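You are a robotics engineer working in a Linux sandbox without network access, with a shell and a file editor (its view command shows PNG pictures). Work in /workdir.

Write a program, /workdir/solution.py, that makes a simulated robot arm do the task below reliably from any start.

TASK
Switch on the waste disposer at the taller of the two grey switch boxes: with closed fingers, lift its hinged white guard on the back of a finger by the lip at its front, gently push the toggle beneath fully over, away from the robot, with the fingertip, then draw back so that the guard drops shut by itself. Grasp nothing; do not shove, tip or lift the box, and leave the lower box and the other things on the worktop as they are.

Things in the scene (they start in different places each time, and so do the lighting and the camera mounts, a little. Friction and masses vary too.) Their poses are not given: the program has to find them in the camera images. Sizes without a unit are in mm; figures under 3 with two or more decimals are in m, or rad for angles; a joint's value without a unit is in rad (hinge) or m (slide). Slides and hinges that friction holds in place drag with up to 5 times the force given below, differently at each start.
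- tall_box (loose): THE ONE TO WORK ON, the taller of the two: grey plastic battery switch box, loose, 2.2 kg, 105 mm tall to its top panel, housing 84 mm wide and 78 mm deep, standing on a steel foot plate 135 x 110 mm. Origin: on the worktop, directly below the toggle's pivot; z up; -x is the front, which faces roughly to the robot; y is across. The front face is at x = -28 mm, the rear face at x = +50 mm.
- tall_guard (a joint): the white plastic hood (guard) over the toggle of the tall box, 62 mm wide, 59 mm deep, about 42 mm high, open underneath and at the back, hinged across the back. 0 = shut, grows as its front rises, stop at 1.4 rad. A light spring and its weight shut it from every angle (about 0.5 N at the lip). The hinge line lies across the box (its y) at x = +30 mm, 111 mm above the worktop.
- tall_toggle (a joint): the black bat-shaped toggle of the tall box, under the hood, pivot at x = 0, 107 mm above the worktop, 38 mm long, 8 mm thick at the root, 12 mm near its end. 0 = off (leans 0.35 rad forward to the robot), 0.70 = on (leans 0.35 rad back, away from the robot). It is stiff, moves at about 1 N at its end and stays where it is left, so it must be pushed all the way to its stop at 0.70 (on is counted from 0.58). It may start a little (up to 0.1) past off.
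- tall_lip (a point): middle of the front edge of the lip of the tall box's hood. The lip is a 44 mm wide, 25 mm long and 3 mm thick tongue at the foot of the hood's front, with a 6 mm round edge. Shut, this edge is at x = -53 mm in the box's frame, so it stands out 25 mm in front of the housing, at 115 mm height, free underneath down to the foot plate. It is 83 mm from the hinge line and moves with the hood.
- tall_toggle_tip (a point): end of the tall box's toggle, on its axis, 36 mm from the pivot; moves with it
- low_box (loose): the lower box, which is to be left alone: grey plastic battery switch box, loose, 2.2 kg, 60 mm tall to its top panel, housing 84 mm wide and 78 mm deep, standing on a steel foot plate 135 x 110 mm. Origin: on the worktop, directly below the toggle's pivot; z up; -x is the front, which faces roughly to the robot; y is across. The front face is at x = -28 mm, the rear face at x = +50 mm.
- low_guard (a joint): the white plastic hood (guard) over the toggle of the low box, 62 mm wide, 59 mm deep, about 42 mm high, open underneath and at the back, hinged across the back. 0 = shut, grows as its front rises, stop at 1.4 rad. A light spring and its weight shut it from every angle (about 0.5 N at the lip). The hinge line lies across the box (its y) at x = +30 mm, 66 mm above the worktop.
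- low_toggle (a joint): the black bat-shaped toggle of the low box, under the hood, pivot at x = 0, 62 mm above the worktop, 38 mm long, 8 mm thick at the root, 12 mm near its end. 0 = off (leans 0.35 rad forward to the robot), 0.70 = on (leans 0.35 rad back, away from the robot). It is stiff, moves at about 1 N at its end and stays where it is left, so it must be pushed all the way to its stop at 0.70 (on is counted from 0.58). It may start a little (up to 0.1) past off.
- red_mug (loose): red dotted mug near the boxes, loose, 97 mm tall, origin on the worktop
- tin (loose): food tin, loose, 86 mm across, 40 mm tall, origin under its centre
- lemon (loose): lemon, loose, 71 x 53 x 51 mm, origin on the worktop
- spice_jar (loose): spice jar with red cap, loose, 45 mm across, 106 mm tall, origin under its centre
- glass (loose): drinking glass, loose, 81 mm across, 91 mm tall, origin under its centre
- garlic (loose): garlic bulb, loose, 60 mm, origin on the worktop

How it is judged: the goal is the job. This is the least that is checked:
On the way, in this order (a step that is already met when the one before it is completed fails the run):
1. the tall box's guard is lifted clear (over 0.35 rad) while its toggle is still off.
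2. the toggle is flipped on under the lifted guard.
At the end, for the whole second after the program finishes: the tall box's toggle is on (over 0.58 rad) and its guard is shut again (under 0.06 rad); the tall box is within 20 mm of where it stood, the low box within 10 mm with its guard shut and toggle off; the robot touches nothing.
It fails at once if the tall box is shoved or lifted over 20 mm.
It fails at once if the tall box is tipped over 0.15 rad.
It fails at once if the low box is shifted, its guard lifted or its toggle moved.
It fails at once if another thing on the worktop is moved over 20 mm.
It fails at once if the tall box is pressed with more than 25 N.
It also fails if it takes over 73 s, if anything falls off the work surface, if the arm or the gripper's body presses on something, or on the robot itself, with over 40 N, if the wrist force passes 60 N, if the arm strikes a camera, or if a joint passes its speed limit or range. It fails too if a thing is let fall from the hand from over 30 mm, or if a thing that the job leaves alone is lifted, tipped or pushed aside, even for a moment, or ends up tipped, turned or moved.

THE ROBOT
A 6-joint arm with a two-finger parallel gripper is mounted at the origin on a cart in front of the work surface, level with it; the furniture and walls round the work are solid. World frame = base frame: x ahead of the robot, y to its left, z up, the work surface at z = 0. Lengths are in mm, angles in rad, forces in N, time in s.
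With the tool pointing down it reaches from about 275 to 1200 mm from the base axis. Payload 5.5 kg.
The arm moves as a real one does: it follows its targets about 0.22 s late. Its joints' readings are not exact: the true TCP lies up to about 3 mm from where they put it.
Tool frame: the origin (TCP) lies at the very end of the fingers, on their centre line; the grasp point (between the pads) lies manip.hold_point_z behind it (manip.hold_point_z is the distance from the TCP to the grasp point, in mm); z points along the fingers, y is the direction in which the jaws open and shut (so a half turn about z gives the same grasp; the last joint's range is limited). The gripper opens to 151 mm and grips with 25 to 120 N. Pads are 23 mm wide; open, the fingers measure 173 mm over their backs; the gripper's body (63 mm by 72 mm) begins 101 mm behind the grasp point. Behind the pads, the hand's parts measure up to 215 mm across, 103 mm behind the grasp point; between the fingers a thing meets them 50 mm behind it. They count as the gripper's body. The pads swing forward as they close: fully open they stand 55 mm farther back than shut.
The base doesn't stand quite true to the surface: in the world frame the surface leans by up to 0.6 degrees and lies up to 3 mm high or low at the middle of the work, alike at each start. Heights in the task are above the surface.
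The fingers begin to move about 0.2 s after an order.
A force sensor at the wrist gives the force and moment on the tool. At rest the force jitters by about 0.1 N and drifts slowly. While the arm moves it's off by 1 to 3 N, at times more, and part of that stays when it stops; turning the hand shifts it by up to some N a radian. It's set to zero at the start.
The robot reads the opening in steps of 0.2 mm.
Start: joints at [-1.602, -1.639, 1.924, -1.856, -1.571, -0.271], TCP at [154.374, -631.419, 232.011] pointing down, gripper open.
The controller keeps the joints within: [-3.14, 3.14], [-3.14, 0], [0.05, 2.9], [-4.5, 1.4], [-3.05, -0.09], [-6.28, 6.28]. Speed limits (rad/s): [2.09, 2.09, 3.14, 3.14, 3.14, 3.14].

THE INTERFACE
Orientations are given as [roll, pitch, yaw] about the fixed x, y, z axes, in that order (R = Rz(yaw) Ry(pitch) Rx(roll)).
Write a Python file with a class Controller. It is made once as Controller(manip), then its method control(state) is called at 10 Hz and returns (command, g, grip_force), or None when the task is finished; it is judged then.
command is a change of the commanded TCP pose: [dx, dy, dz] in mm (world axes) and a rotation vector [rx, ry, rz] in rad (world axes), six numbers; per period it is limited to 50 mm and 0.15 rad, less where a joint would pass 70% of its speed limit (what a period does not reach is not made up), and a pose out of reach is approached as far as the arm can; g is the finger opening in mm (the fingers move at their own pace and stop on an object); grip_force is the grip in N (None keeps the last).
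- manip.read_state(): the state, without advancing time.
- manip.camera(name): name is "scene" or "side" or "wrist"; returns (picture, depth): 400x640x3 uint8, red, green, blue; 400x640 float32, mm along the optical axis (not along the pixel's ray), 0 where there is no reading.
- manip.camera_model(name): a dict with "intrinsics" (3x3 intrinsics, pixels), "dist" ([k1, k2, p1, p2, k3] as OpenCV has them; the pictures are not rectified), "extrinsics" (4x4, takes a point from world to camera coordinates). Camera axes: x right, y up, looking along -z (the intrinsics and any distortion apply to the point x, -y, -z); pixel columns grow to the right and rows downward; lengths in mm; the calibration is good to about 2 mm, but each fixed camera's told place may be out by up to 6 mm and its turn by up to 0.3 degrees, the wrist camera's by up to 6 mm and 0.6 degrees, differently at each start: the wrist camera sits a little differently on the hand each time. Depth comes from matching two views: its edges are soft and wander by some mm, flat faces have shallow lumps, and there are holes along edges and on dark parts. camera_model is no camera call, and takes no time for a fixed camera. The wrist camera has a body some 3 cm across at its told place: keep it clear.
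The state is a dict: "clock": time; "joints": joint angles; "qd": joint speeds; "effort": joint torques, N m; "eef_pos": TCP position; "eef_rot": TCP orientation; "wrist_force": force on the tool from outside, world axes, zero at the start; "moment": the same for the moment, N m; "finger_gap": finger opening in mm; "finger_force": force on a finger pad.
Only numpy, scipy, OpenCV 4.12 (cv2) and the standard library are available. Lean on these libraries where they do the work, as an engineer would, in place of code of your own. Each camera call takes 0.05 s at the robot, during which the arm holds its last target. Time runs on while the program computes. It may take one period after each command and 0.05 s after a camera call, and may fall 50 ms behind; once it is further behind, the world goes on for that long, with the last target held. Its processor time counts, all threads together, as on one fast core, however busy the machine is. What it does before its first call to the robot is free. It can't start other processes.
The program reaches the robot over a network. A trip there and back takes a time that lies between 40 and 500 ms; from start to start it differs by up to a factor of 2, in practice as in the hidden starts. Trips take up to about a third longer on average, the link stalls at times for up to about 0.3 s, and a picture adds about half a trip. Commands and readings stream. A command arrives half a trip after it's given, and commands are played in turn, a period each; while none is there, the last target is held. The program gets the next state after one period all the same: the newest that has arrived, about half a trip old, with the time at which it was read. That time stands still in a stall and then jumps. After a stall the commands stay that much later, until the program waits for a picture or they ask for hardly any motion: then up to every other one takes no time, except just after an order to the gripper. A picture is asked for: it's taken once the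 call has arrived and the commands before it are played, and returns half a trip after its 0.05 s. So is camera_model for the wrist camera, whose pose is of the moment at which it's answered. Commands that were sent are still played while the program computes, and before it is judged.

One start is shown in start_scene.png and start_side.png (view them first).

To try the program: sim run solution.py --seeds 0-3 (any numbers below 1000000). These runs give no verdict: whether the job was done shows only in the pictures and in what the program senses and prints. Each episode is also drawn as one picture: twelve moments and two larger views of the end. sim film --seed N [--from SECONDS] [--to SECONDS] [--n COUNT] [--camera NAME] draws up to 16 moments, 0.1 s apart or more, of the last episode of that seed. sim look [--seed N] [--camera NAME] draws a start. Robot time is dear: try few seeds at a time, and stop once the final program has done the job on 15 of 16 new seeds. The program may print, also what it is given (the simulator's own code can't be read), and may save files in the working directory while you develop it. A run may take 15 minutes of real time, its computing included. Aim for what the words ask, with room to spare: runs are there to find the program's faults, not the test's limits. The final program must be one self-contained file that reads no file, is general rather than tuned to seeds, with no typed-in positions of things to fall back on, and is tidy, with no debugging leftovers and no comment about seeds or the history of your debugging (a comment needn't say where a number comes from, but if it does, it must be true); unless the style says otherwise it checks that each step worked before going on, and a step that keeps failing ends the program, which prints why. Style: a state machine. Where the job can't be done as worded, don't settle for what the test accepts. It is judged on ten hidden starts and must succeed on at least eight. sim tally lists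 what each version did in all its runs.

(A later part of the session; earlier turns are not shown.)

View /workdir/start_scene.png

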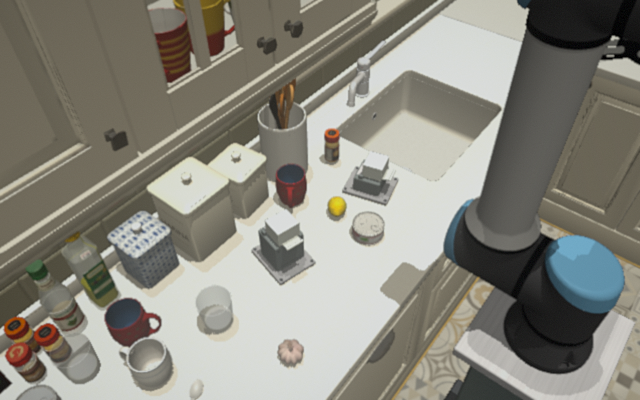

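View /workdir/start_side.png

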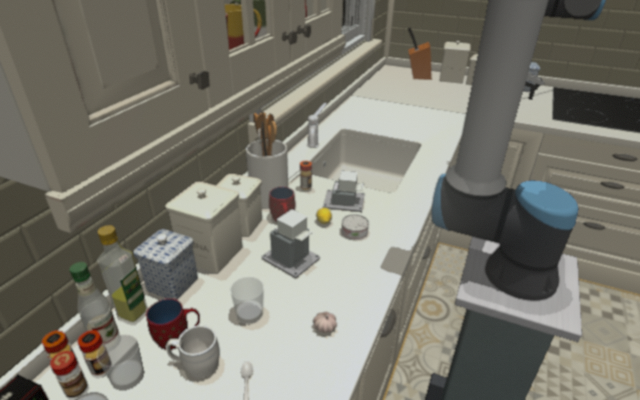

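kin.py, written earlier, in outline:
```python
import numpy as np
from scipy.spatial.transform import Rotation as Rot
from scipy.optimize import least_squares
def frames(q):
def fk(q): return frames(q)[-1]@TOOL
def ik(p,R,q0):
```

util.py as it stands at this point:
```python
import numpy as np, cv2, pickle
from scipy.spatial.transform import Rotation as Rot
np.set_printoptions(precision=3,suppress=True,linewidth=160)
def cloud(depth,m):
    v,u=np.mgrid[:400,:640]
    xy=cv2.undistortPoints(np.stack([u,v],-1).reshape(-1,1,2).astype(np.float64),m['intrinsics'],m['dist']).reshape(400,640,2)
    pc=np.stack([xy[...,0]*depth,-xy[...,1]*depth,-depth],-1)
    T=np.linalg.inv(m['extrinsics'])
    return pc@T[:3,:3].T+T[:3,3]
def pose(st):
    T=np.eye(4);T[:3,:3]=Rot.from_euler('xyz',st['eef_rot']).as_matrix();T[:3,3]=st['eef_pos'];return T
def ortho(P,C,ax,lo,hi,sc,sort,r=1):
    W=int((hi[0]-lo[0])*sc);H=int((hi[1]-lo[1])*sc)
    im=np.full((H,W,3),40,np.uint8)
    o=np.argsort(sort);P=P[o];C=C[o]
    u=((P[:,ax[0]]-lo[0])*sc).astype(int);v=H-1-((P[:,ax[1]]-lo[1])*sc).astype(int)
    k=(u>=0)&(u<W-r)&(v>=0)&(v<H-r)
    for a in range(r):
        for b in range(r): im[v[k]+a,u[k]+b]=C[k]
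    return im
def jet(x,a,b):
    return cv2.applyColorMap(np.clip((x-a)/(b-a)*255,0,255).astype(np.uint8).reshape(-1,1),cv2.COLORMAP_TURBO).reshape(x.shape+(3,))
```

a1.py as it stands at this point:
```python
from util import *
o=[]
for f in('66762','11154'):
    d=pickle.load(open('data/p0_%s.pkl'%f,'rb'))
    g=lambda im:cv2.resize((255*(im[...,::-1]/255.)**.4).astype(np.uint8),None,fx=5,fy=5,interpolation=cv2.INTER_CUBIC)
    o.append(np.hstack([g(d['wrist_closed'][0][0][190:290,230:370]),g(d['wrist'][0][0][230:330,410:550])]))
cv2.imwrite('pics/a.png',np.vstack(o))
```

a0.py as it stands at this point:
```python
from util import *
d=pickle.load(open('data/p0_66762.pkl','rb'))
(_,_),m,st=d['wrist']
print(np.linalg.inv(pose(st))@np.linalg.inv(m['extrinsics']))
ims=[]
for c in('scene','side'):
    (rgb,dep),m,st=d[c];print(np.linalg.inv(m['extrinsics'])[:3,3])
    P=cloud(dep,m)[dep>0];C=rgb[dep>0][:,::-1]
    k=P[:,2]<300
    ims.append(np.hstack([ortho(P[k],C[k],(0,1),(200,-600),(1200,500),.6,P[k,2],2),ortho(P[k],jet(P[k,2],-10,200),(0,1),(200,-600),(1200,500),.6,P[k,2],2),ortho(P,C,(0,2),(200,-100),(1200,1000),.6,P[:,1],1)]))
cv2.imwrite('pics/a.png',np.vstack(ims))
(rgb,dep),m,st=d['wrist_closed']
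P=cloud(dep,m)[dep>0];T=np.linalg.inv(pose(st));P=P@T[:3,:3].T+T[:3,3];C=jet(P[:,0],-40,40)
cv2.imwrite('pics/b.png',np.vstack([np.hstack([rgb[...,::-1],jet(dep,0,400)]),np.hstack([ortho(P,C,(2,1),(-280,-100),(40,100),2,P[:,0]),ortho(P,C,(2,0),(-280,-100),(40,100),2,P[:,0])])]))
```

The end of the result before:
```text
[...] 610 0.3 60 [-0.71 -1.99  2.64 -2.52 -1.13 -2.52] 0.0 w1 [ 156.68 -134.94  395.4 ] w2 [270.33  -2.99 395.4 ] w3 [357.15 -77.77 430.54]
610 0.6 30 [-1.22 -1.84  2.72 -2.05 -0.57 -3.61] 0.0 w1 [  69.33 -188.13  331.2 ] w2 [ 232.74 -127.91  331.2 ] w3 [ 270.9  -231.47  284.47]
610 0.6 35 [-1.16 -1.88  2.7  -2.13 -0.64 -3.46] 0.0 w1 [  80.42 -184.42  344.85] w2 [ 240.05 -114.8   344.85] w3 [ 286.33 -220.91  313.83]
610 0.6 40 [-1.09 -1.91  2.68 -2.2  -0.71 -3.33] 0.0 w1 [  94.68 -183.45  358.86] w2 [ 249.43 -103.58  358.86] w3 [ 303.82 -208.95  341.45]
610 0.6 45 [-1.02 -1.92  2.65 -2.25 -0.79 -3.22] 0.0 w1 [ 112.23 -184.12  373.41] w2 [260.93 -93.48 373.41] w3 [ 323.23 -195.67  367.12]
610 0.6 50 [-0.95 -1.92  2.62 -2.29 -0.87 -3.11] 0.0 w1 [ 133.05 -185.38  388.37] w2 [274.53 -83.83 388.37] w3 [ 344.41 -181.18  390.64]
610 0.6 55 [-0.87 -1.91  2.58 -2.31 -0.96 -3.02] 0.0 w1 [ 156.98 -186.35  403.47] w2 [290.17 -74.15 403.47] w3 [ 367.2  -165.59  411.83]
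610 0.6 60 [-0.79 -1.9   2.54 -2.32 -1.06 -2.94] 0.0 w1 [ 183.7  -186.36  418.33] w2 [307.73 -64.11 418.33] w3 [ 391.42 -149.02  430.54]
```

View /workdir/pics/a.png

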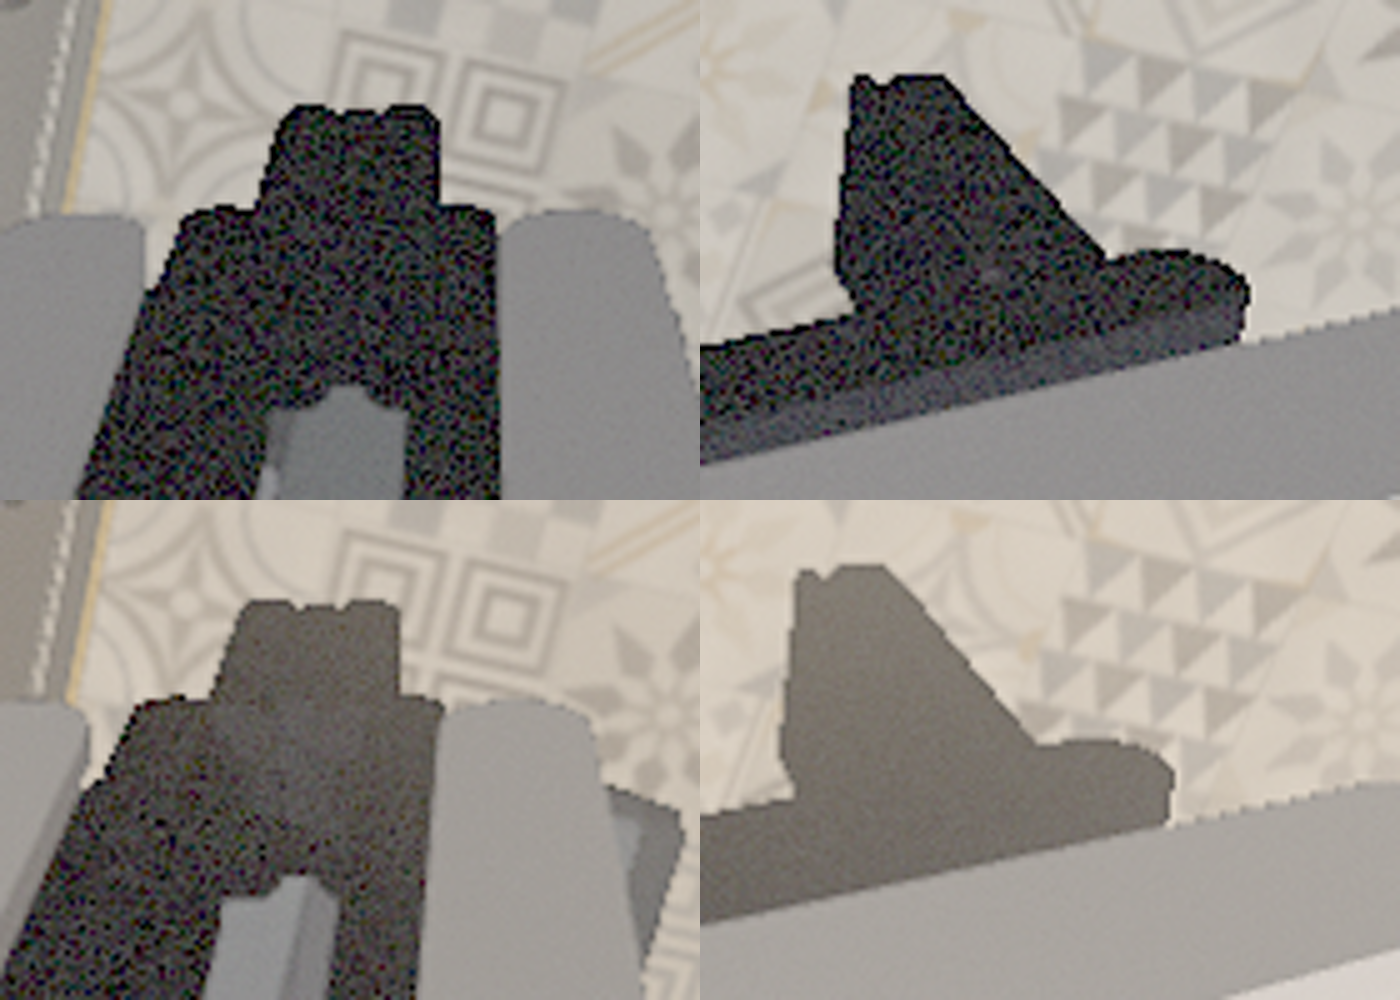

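```bash
cd /workdir; cat > probe_head.py <<'E'
import pickle, cv2
from scipy import ndimage as ndi
def cloud(depth,m):
    v,u=np.mgrid[:400,:640];K=m['intrinsics']
    x=(u-K[0,2])/K[0,0];y=(v-K[1,2])/K[1,1];f=1-m['dist'][0]*(x*x+y*y)
    pc=np.stack([x*f*depth,-y*f*depth,-depth],-1)
    T=np.linalg.inv(m['extrinsics'])
    return pc@T[:3,:3].T+T[:3,3]
def coarse(dep,m):
    P=cloud(dep,m);k=(dep>0)&(P[...,2]>135)&(P[...,2]<175)&(P[...,0]>400)&(P[...,0]<700)&(abs(P[...,1])<300)
    l,n=ndi.label(k);i=np.argmax(np.bincount(l[k]));return np.median(P[l==i],0)
class Base:
    def __init__(s,m): s.m=m;s.g=s.run();s.d={}
    def control(s,st):
        s.st=st;c=next(s.g,None)
        return None if c is None else (c,0,25)
    def to(s,T):
        c=np.r_[T[:3,3]-s.T[:3,3],Rot.from_matrix(T[:3,:3]@s.T[:3,:3].T).as_rotvec()];s.T=T;return c
    def movej(s,q,v=.9):
        n=int(max(8,abs(q-s.q).max()/v*15));q0=s.q
        for t in np.arange(1,n+1)/n: yield s.to(fk(q0+(q-q0)*t*t*(3-2*t)))
        s.q=q
        for i in range(7): yield np.zeros(6)
    def snap(s,name,c):
        s.d[name]=(s.m.camera(c),s.m.camera_model(c),s.m.read_state());return s.d[name]
E
cat > probe1_body.py <<'E'
class Controller(Base):
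    def run(s):
        s.q=s.st['joints'];s.T=fk(s.q)
        (rgb,dep),m,_=s.snap('scene','scene');s.snap('side','side');c=coarse(dep,m);print(c)
        az=np.arctan2(c[1],c[0]);u=np.array([np.cos(az),np.sin(az),0]);c[2]=0
        yield from s.movej(np.array([-1.5,-2.15,2.35,-2.0,-1.57,0.3]))
        for i,(back,z,ph) in enumerate([(110,230,55),(90,170,55),(75,130,55),(75,95,58)]):
            q,_=ik(c-back*u+[0,0,z],toolR(az,np.radians(ph),-1),s.q)
            yield from s.movej(q);st=s.snap('w%d'%i,'wrist')[2];print(q.round(3),(st['joints']-q).round(4),st['eef_pos']-s.T[:3,3],st['wrist_force'])
        yield from s.movej(ik(c-110*u+[0,0,230],toolR(az,np.radians(55),-1),s.q)[0])
        if c[1]>0:
            Tc=np.linalg.inv(m['extrinsics']);v=-Tc[:3,2];z=np.array([.3,.8,0]);z-=v*(z@v);z/=np.linalg.norm(z)
            q=s.q.copy();q[0]=1.0;yield from s.movej(q)
            q,cost=ik(Tc[:3,3]+230*v+40*z,np.c_[v,np.cross(z,v),z],[1.2,-2,1.3,-2.2,-1.7,0]);print(q,cost)
            yield from s.movej(q,.4);s.snap('hand','scene')
            q=q.copy();q[5]+=np.pi/2;yield from s.movej(q);s.snap('hand2','scene')
        pickle.dump(s.d,open('data/p1_%d.pkl'%(c[1]<0),'wb'))
E
(sed '/^if __name__/,$d' kin.py; cat probe_head.py probe1_body.py) > probe1.py
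python3 - <<'E'
from kin import *
v=np.array([.411,-.537,-.737]);z=np.array([.3,.8,0]);z-=v*(z@v);z/=np.linalg.norm(z)
q,c=ik(np.array([32,794,1086])+230*v+40*z,np.c_[v,np.cross(z,v),z],[1.2,-2,1.3,-2.2,-1.7,0]);print(q,c,[f[:3,3].round() for f in frames(q)])
q=[-1.5,-2.15,2.35,-2.0,-1.57,0.3];print([f[:3,3].round() for f in frames(q)],fk(q)[:3,3])
E
```

```text
[ 1.27489319 -1.96664479  1.68796399 -2.56388978 -1.85286474  2.53241526] 3.3245150524659606e-24 [array([0., 0., 0.]), array([  0.,   0., 181.]), array([ -69., -226.,  746.]), array([ 91., 300., 903.]), array([-75., 350., 903.]), array([ -65.,  384., 1018.]), array([ -3., 477., 985.])]
[array([0., 0., 0.]), array([  0.,   0., 181.]), array([-24., 335., 693.]), array([  16., -224.,  580.]), array([ 190., -212.,  580.]), array([ 198., -328.,  607.]), array([ 200., -355.,  494.])] [ 204.66148153 -418.32801909  218.47766508]
```

```bash
cd /workdir; sed -i 's/-1.5,-2.15,2.35,-2.0/-1.5,-2.15,2.3,-2.0/' probe1.py; sim run probe1.py --seeds 0-1; cat > a2.py <<'E'
from util import *
d=pickle.load(open('data/p1_0.pkl','rb'));e=pickle.load(open('data/p1_1.pkl','rb'))
g=lambda d,k:d[k][0][0][...,::-1]
cv2.imwrite('pics/a.png',np.vstack([np.hstack([g(d,k),jet(d[k][0][1],150,500),g(e,k)]) for k in('w0','w1','w2','w3')]))
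o=[]
for k,ax in(('hand',1),('hand2',0)):
    (rgb,dep),m,st=d[k];T=m['extrinsics']@pose(st)
    a,b=np.mgrid[-50:50:.125,-140:20:.125];P=np.zeros(a.shape+(3,));P[...,ax]=a;P[...,2]=b
    P[...,1-ax]=11*np.sign(np.linalg.inv(T)[1-ax,3])
    Q=P@T[:3,:3].T+T[:3,3];K=m['intrinsics']
    im=cv2.remap(rgb[...,::-1],(K[0,0]*Q[...,0]/-Q[...,2]+K[0,2]).astype('f'),(K[1,1]*Q[...,1]/Q[...,2]+K[1,2]).astype('f'),cv2.INTER_CUBIC)
    im=(255*(im/255.)**.45).astype(np.uint8);im[::80,::2]=(0,0,255);im[::2,::80]=(0,0,255);o.append(im);print(np.linalg.inv(T)[:3,3])
cv2.imwrite('pics/b.png',np.vstack(o))
E
python3 a2.py
```

View /workdir/pics/a.png

View /workdir/pics/b.png

```text
seed 0: ran (28.84 s)
  peaks (forces smoothed over 0.04 s; joint_speed as a share of its limit): {'wrist_N': 2.03, 'joint_speed': 0.51}
  printed:
    [581.41103277 159.33738044 153.27659728]
    [-0.454 -2.459  2.575 -2.171 -1.182  0.946] [-0.2505 -0.1316 -0.0077  0.2474  0.105  -0.2519] [-19.37972873 -40.98277462   1.84043816] [-0.16414065 -0.00382675  0.11345966]
    [-0.394 -2.327  2.661 -2.41  -1.211  1.003] [-0.2191 -0.1477  0.0068  0.2263  0.0981 -0.2137] [-19.38533212 -40.98268996   1.83351184] [-0.15985933  0.14429538  0.22951622]
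    [-0.356 -2.199  2.709 -2.597 -1.229  1.039] [-0.2006 -0.154   0.0175  0.2094  0.093  -0.1921] [-19.37846117 -40.9817915    1.85086794] [-0.27964835 -0.11989146  0.29400095]
    [-0.317 -2.094  2.717 -2.674 -1.274  1.06 ] [-0.1827 -0.143   0.0251  0.1755  0.0799 -0.1741] [-19.37959215 -40.98644153   1.84825624] [-0.15352088  0.00332651  0.09374121]
    [ 1.27360507 -1.96710235  1.68813369 -2.56392463 -1.85158309  2.53176419] 2.303193058488018e-24
seed 1: ran (15.22 s)
  peaks (forces smoothed over 0.04 s; joint_speed as a share of its limit): {'wrist_N': 2.05, 'joint_speed': 0.37}
  printed:
    [ 569.63466594 -174.09337401  145.22417167]
    [-1.043 -2.49   2.578 -2.133 -1.171  0.922] [-0.1467 -0.0542 -0.0082  0.1235  0.0631 -0.1458] [-19.0219331  -21.84213709   1.98024427] [-0.56355353 -0.01371867  0.04169845]
    [-0.979 -2.36   2.667 -2.375 -1.201  0.984] [-0.1311 -0.0626 -0.0014  0.1134  0.0598 -0.1267] [-19.01794021 -21.82507872   1.98389363] [-0.25638083  0.08230772  0.23395291]
    [-0.938 -2.232  2.716 -2.566 -1.221  1.022] [-0.1217 -0.0667  0.0036  0.1059  0.0573 -0.1155] [-19.02548647 -21.82905148   1.96563243] [-0.40482735  0.04395039  0.26679923]
    [-0.896 -2.125  2.726 -2.648 -1.267  1.045] [-0.1123 -0.0623  0.0072  0.0895  0.0498 -0.1063] [-19.01828925 -21.83906627   1.98328087] [-0.27013064 -0.16176978  0.11543769]
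seed 0 drawn, picture: /workdir/pics/film_4_0.png
seed 1 drawn, picture: /workdir/pics/film_4_1.png
2 run
[-242.686   -1.84     3.514]
[ -1.357 243.057   3.54 ]
```

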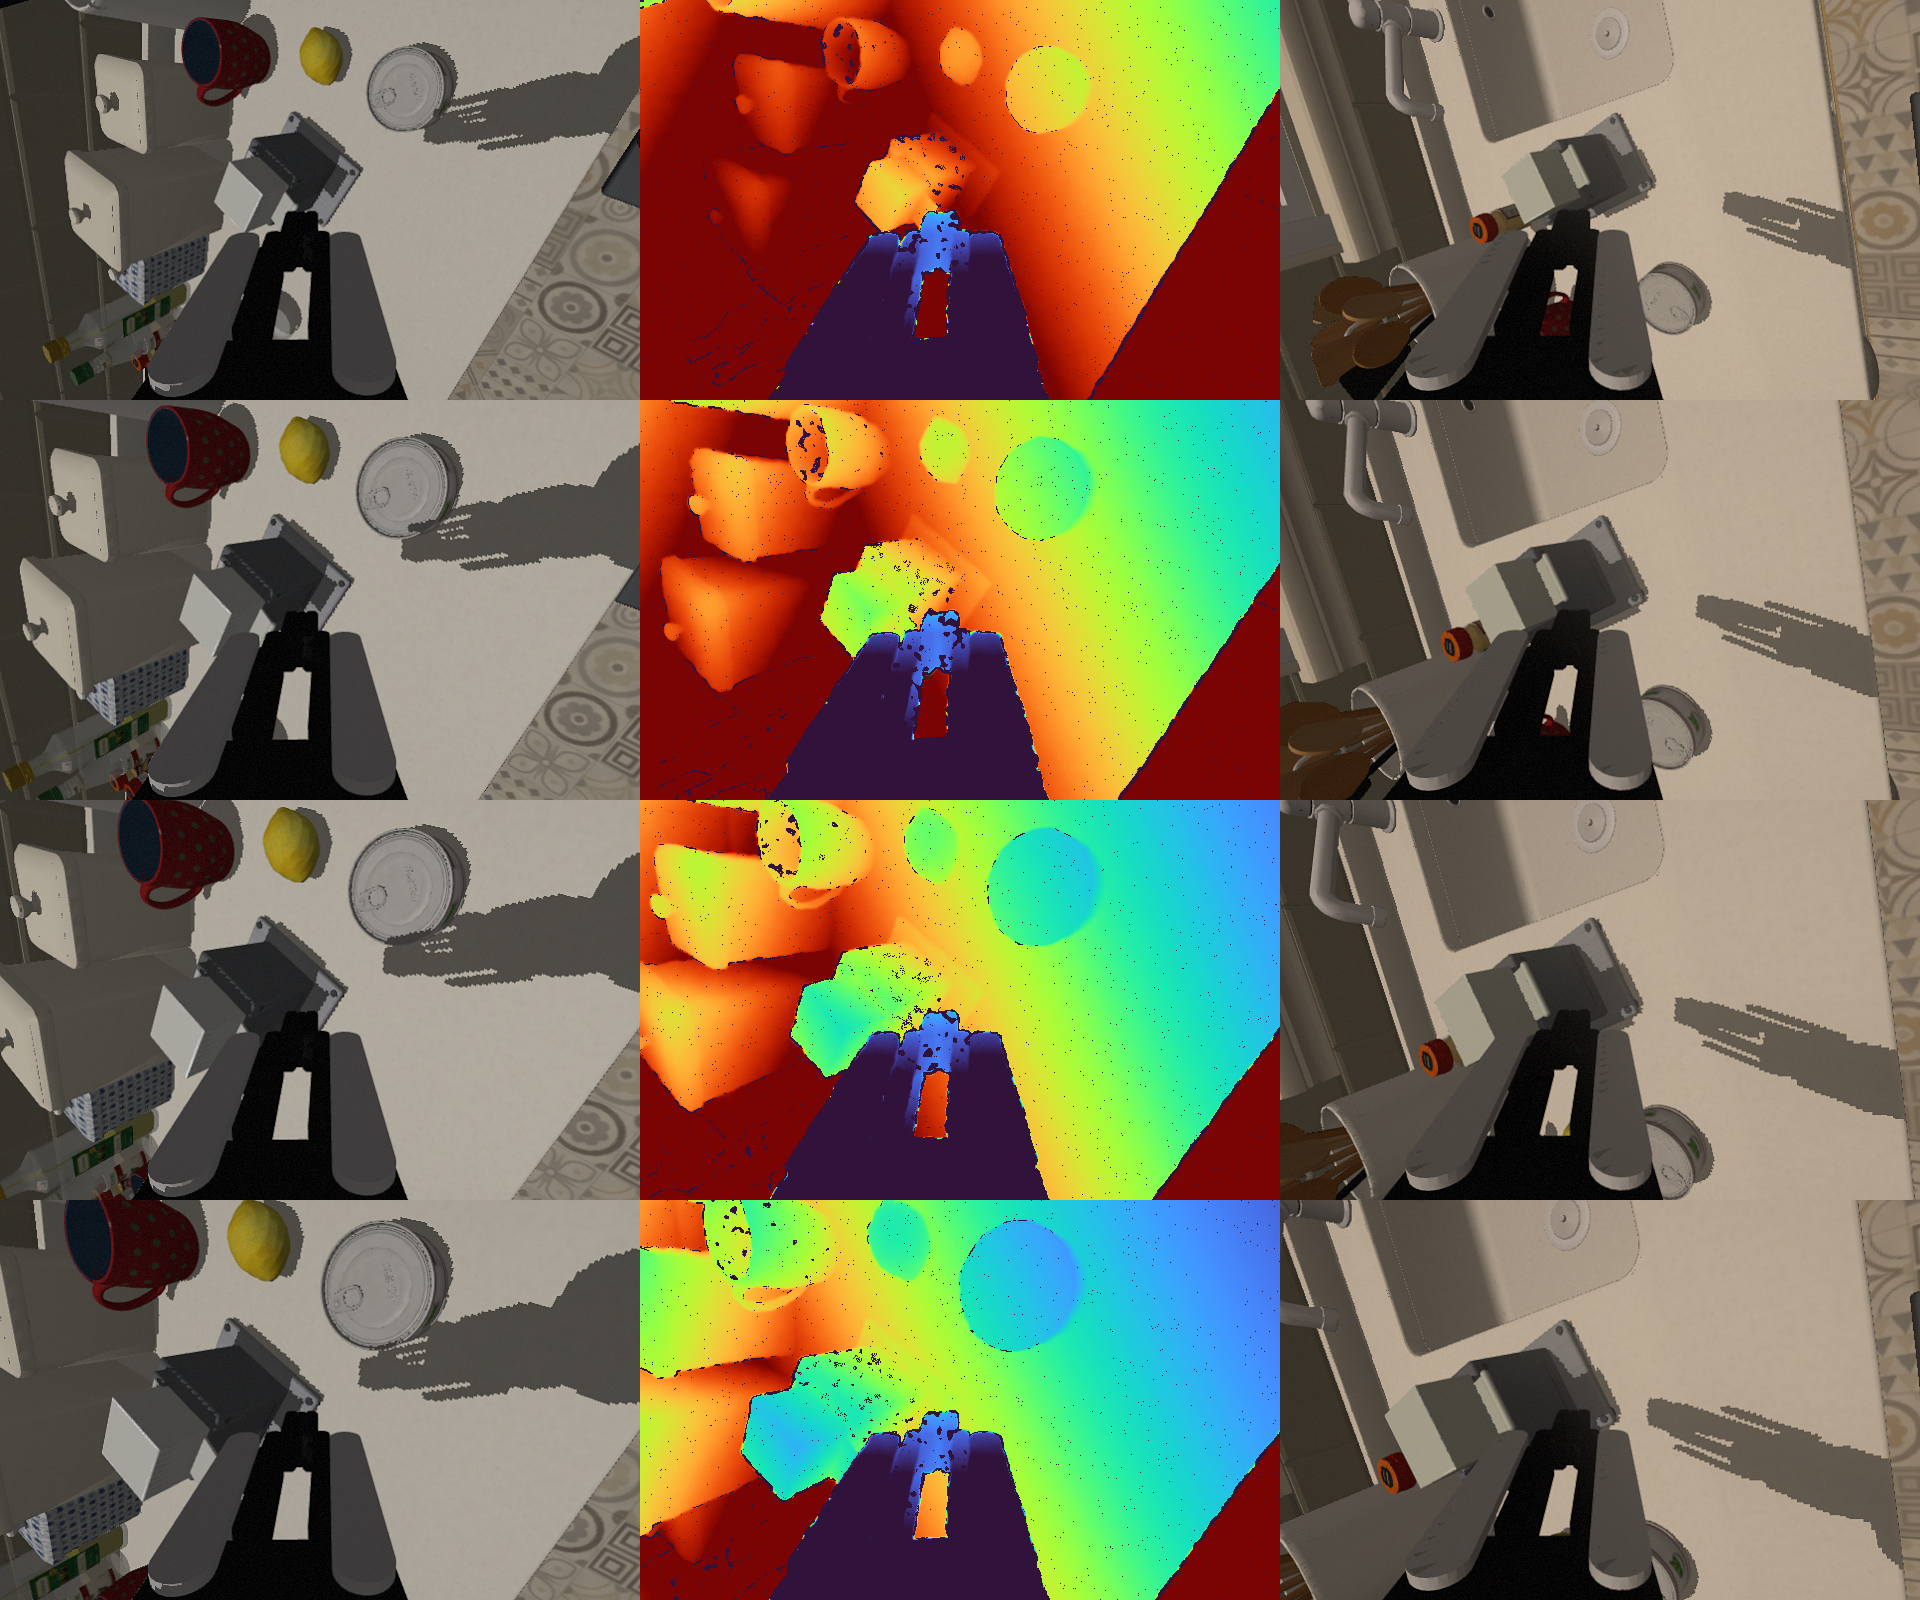

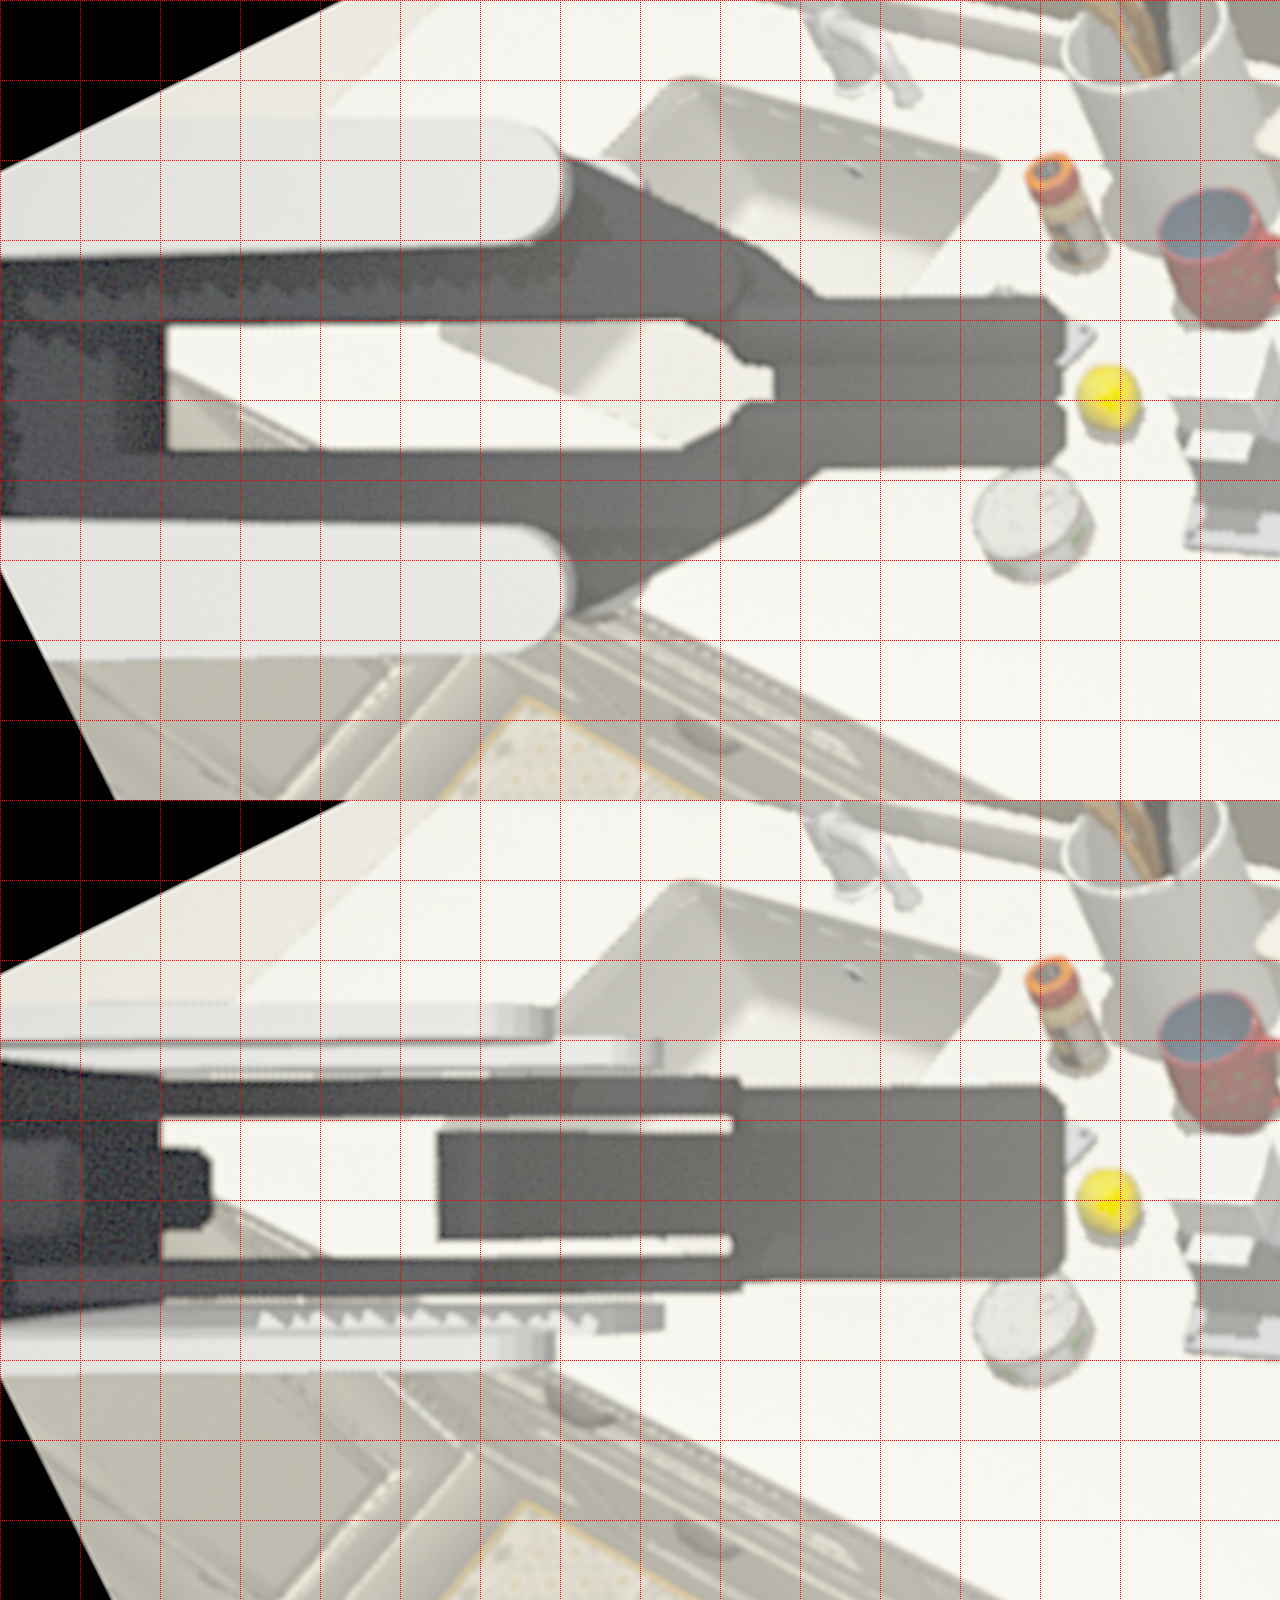

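```bash
cd /workdir; cat > a3.py <<'E'
from util import *
from scipy.optimize import least_squares
B=np.array([[[-28,-42,0],[50,42,105]],[[-29,-31,111],[30,31,153]],[[-56,-22,113],[-28,22,117]],[[-56,-55,0],[79,55,8]],[[-300,-300,-50],[300,300,0]]],float)
def sdf(P):
    q=abs(P[:,None]-B.mean(1))-(B[:,1]-B[:,0])/2
    return (np.linalg.norm(np.maximum(q,0),axis=2)+np.minimum(q.max(2),0)).min(1)
def loc(P,p): return (P-p[:3])@Rot.from_euler('z',p[3]).as_matrix()
rows=[];rows2=[]
for f,p0 in((0,[581,159,0,-.2]),(1,[570,-174,0,-.2])):
    d=pickle.load(open('data/p1_%d.pkl'%f,'rb'));o=[]
    for k in('scene','side','w0','w1','w2','w3'):
        (rgb,dep),m,st=d[k];P=cloud(dep,m)[dep>240];C=rgb[dep>240][:,::-1];s=np.hypot(*(P[:,:2]-p0[:2]).T)<100;P=P[s];C=C[s]
        r=least_squares(lambda p:sdf(loc(P[::3],p)),p0,loss='cauchy',f_scale=2,x_scale=[1,1,1,.02]);print(f,k,r.x,np.median(abs(r.fun)))
        L=loc(P,r.x)
        if k=='w2':
            rows2.append(np.hstack([ortho(L,C,(0,2),(-90,-10),(100,170),3,-L[:,1],2),ortho(L,jet(L[:,2],-5,160),(0,1),(-90,-90),(100,90),3,L[:,2],3),ortho(L,C,(1,2),(-90,-10),(100,170),3,-L[:,0],2)]))
        if k in('w0','w2'):
            def pr(X):
                W=X@Rot.from_euler('z',r.x[3]).as_matrix().T+r.x[:3];Q=W@m['extrinsics'][:3,:3].T+m['extrinsics'][:3,3];K=m['intrinsics']
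                return np.c_[K[0,0]*Q[:,0]/-Q[:,2]+K[0,2],K[1,1]*Q[:,1]/Q[:,2]+K[1,2]]
            c=pr(np.array([[0,0,80.]]))[0].astype(int)-[115,90];im=cv2.resize(rgb[c[1]:c[1]+180,c[0]:c[0]+230,::-1],None,fx=4,fy=4,interpolation=cv2.INTER_CUBIC);im=(255*(im/255.)**.6).astype(np.uint8)
            for b in B[:4]:
                V=np.array([[b[i&1,0],b[i>>1&1,1],b[i>>2,2]] for i in range(8)])
                for i in range(8):
                    for j in(1,2,4):
                        if not i&j:
                            for u in (pr(np.linspace(V[i],V[i|j],14))-c+.5)*4: cv2.circle(im,tuple(u.astype(int)),1,(0,0,255),-1)
            o.append(im)
    rows.append(np.hstack(o))
cv2.imwrite('pics/a.png',np.vstack(rows));cv2.imwrite('pics/b.png',np.vstack(rows2))
E
python3 a3.py
```

View /workdir/pics/a.png

View /workdir/pics/b.png

```text
0 scene [586.516 152.599   4.01   -0.288] 384.38986082741917
0 side [591.925 157.487  -3.503  -0.306] 361.48988287629106
0 w0 [594.217 158.332   6.193  -0.282] 0.8241776175156836
0 w1 [593.644 157.458   5.367  -0.279] 0.7170445374304961
0 w2 [593.601 156.92    4.813  -0.283] 0.700852884686844
0 w3 [593.594 156.33    4.456  -0.296] 0.6690490527080399
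1 scene [ 576.344 -188.748   -1.919    0.258] 2.364695441535837
1 side [ 569.58  -186.181    7.138    0.282] 2.6026867589188107
1 w0 [ 577.875 -185.365    7.831    0.276] 0.8446132533569406
1 w1 [ 577.469 -185.901    6.953    0.269] 0.79476747158904
1 w2 [ 577.031 -186.136    6.374    0.264] 0.7066501911155569
1 w3 [ 575.615 -183.972   55.273    0.269] 1.2675931721043554
```

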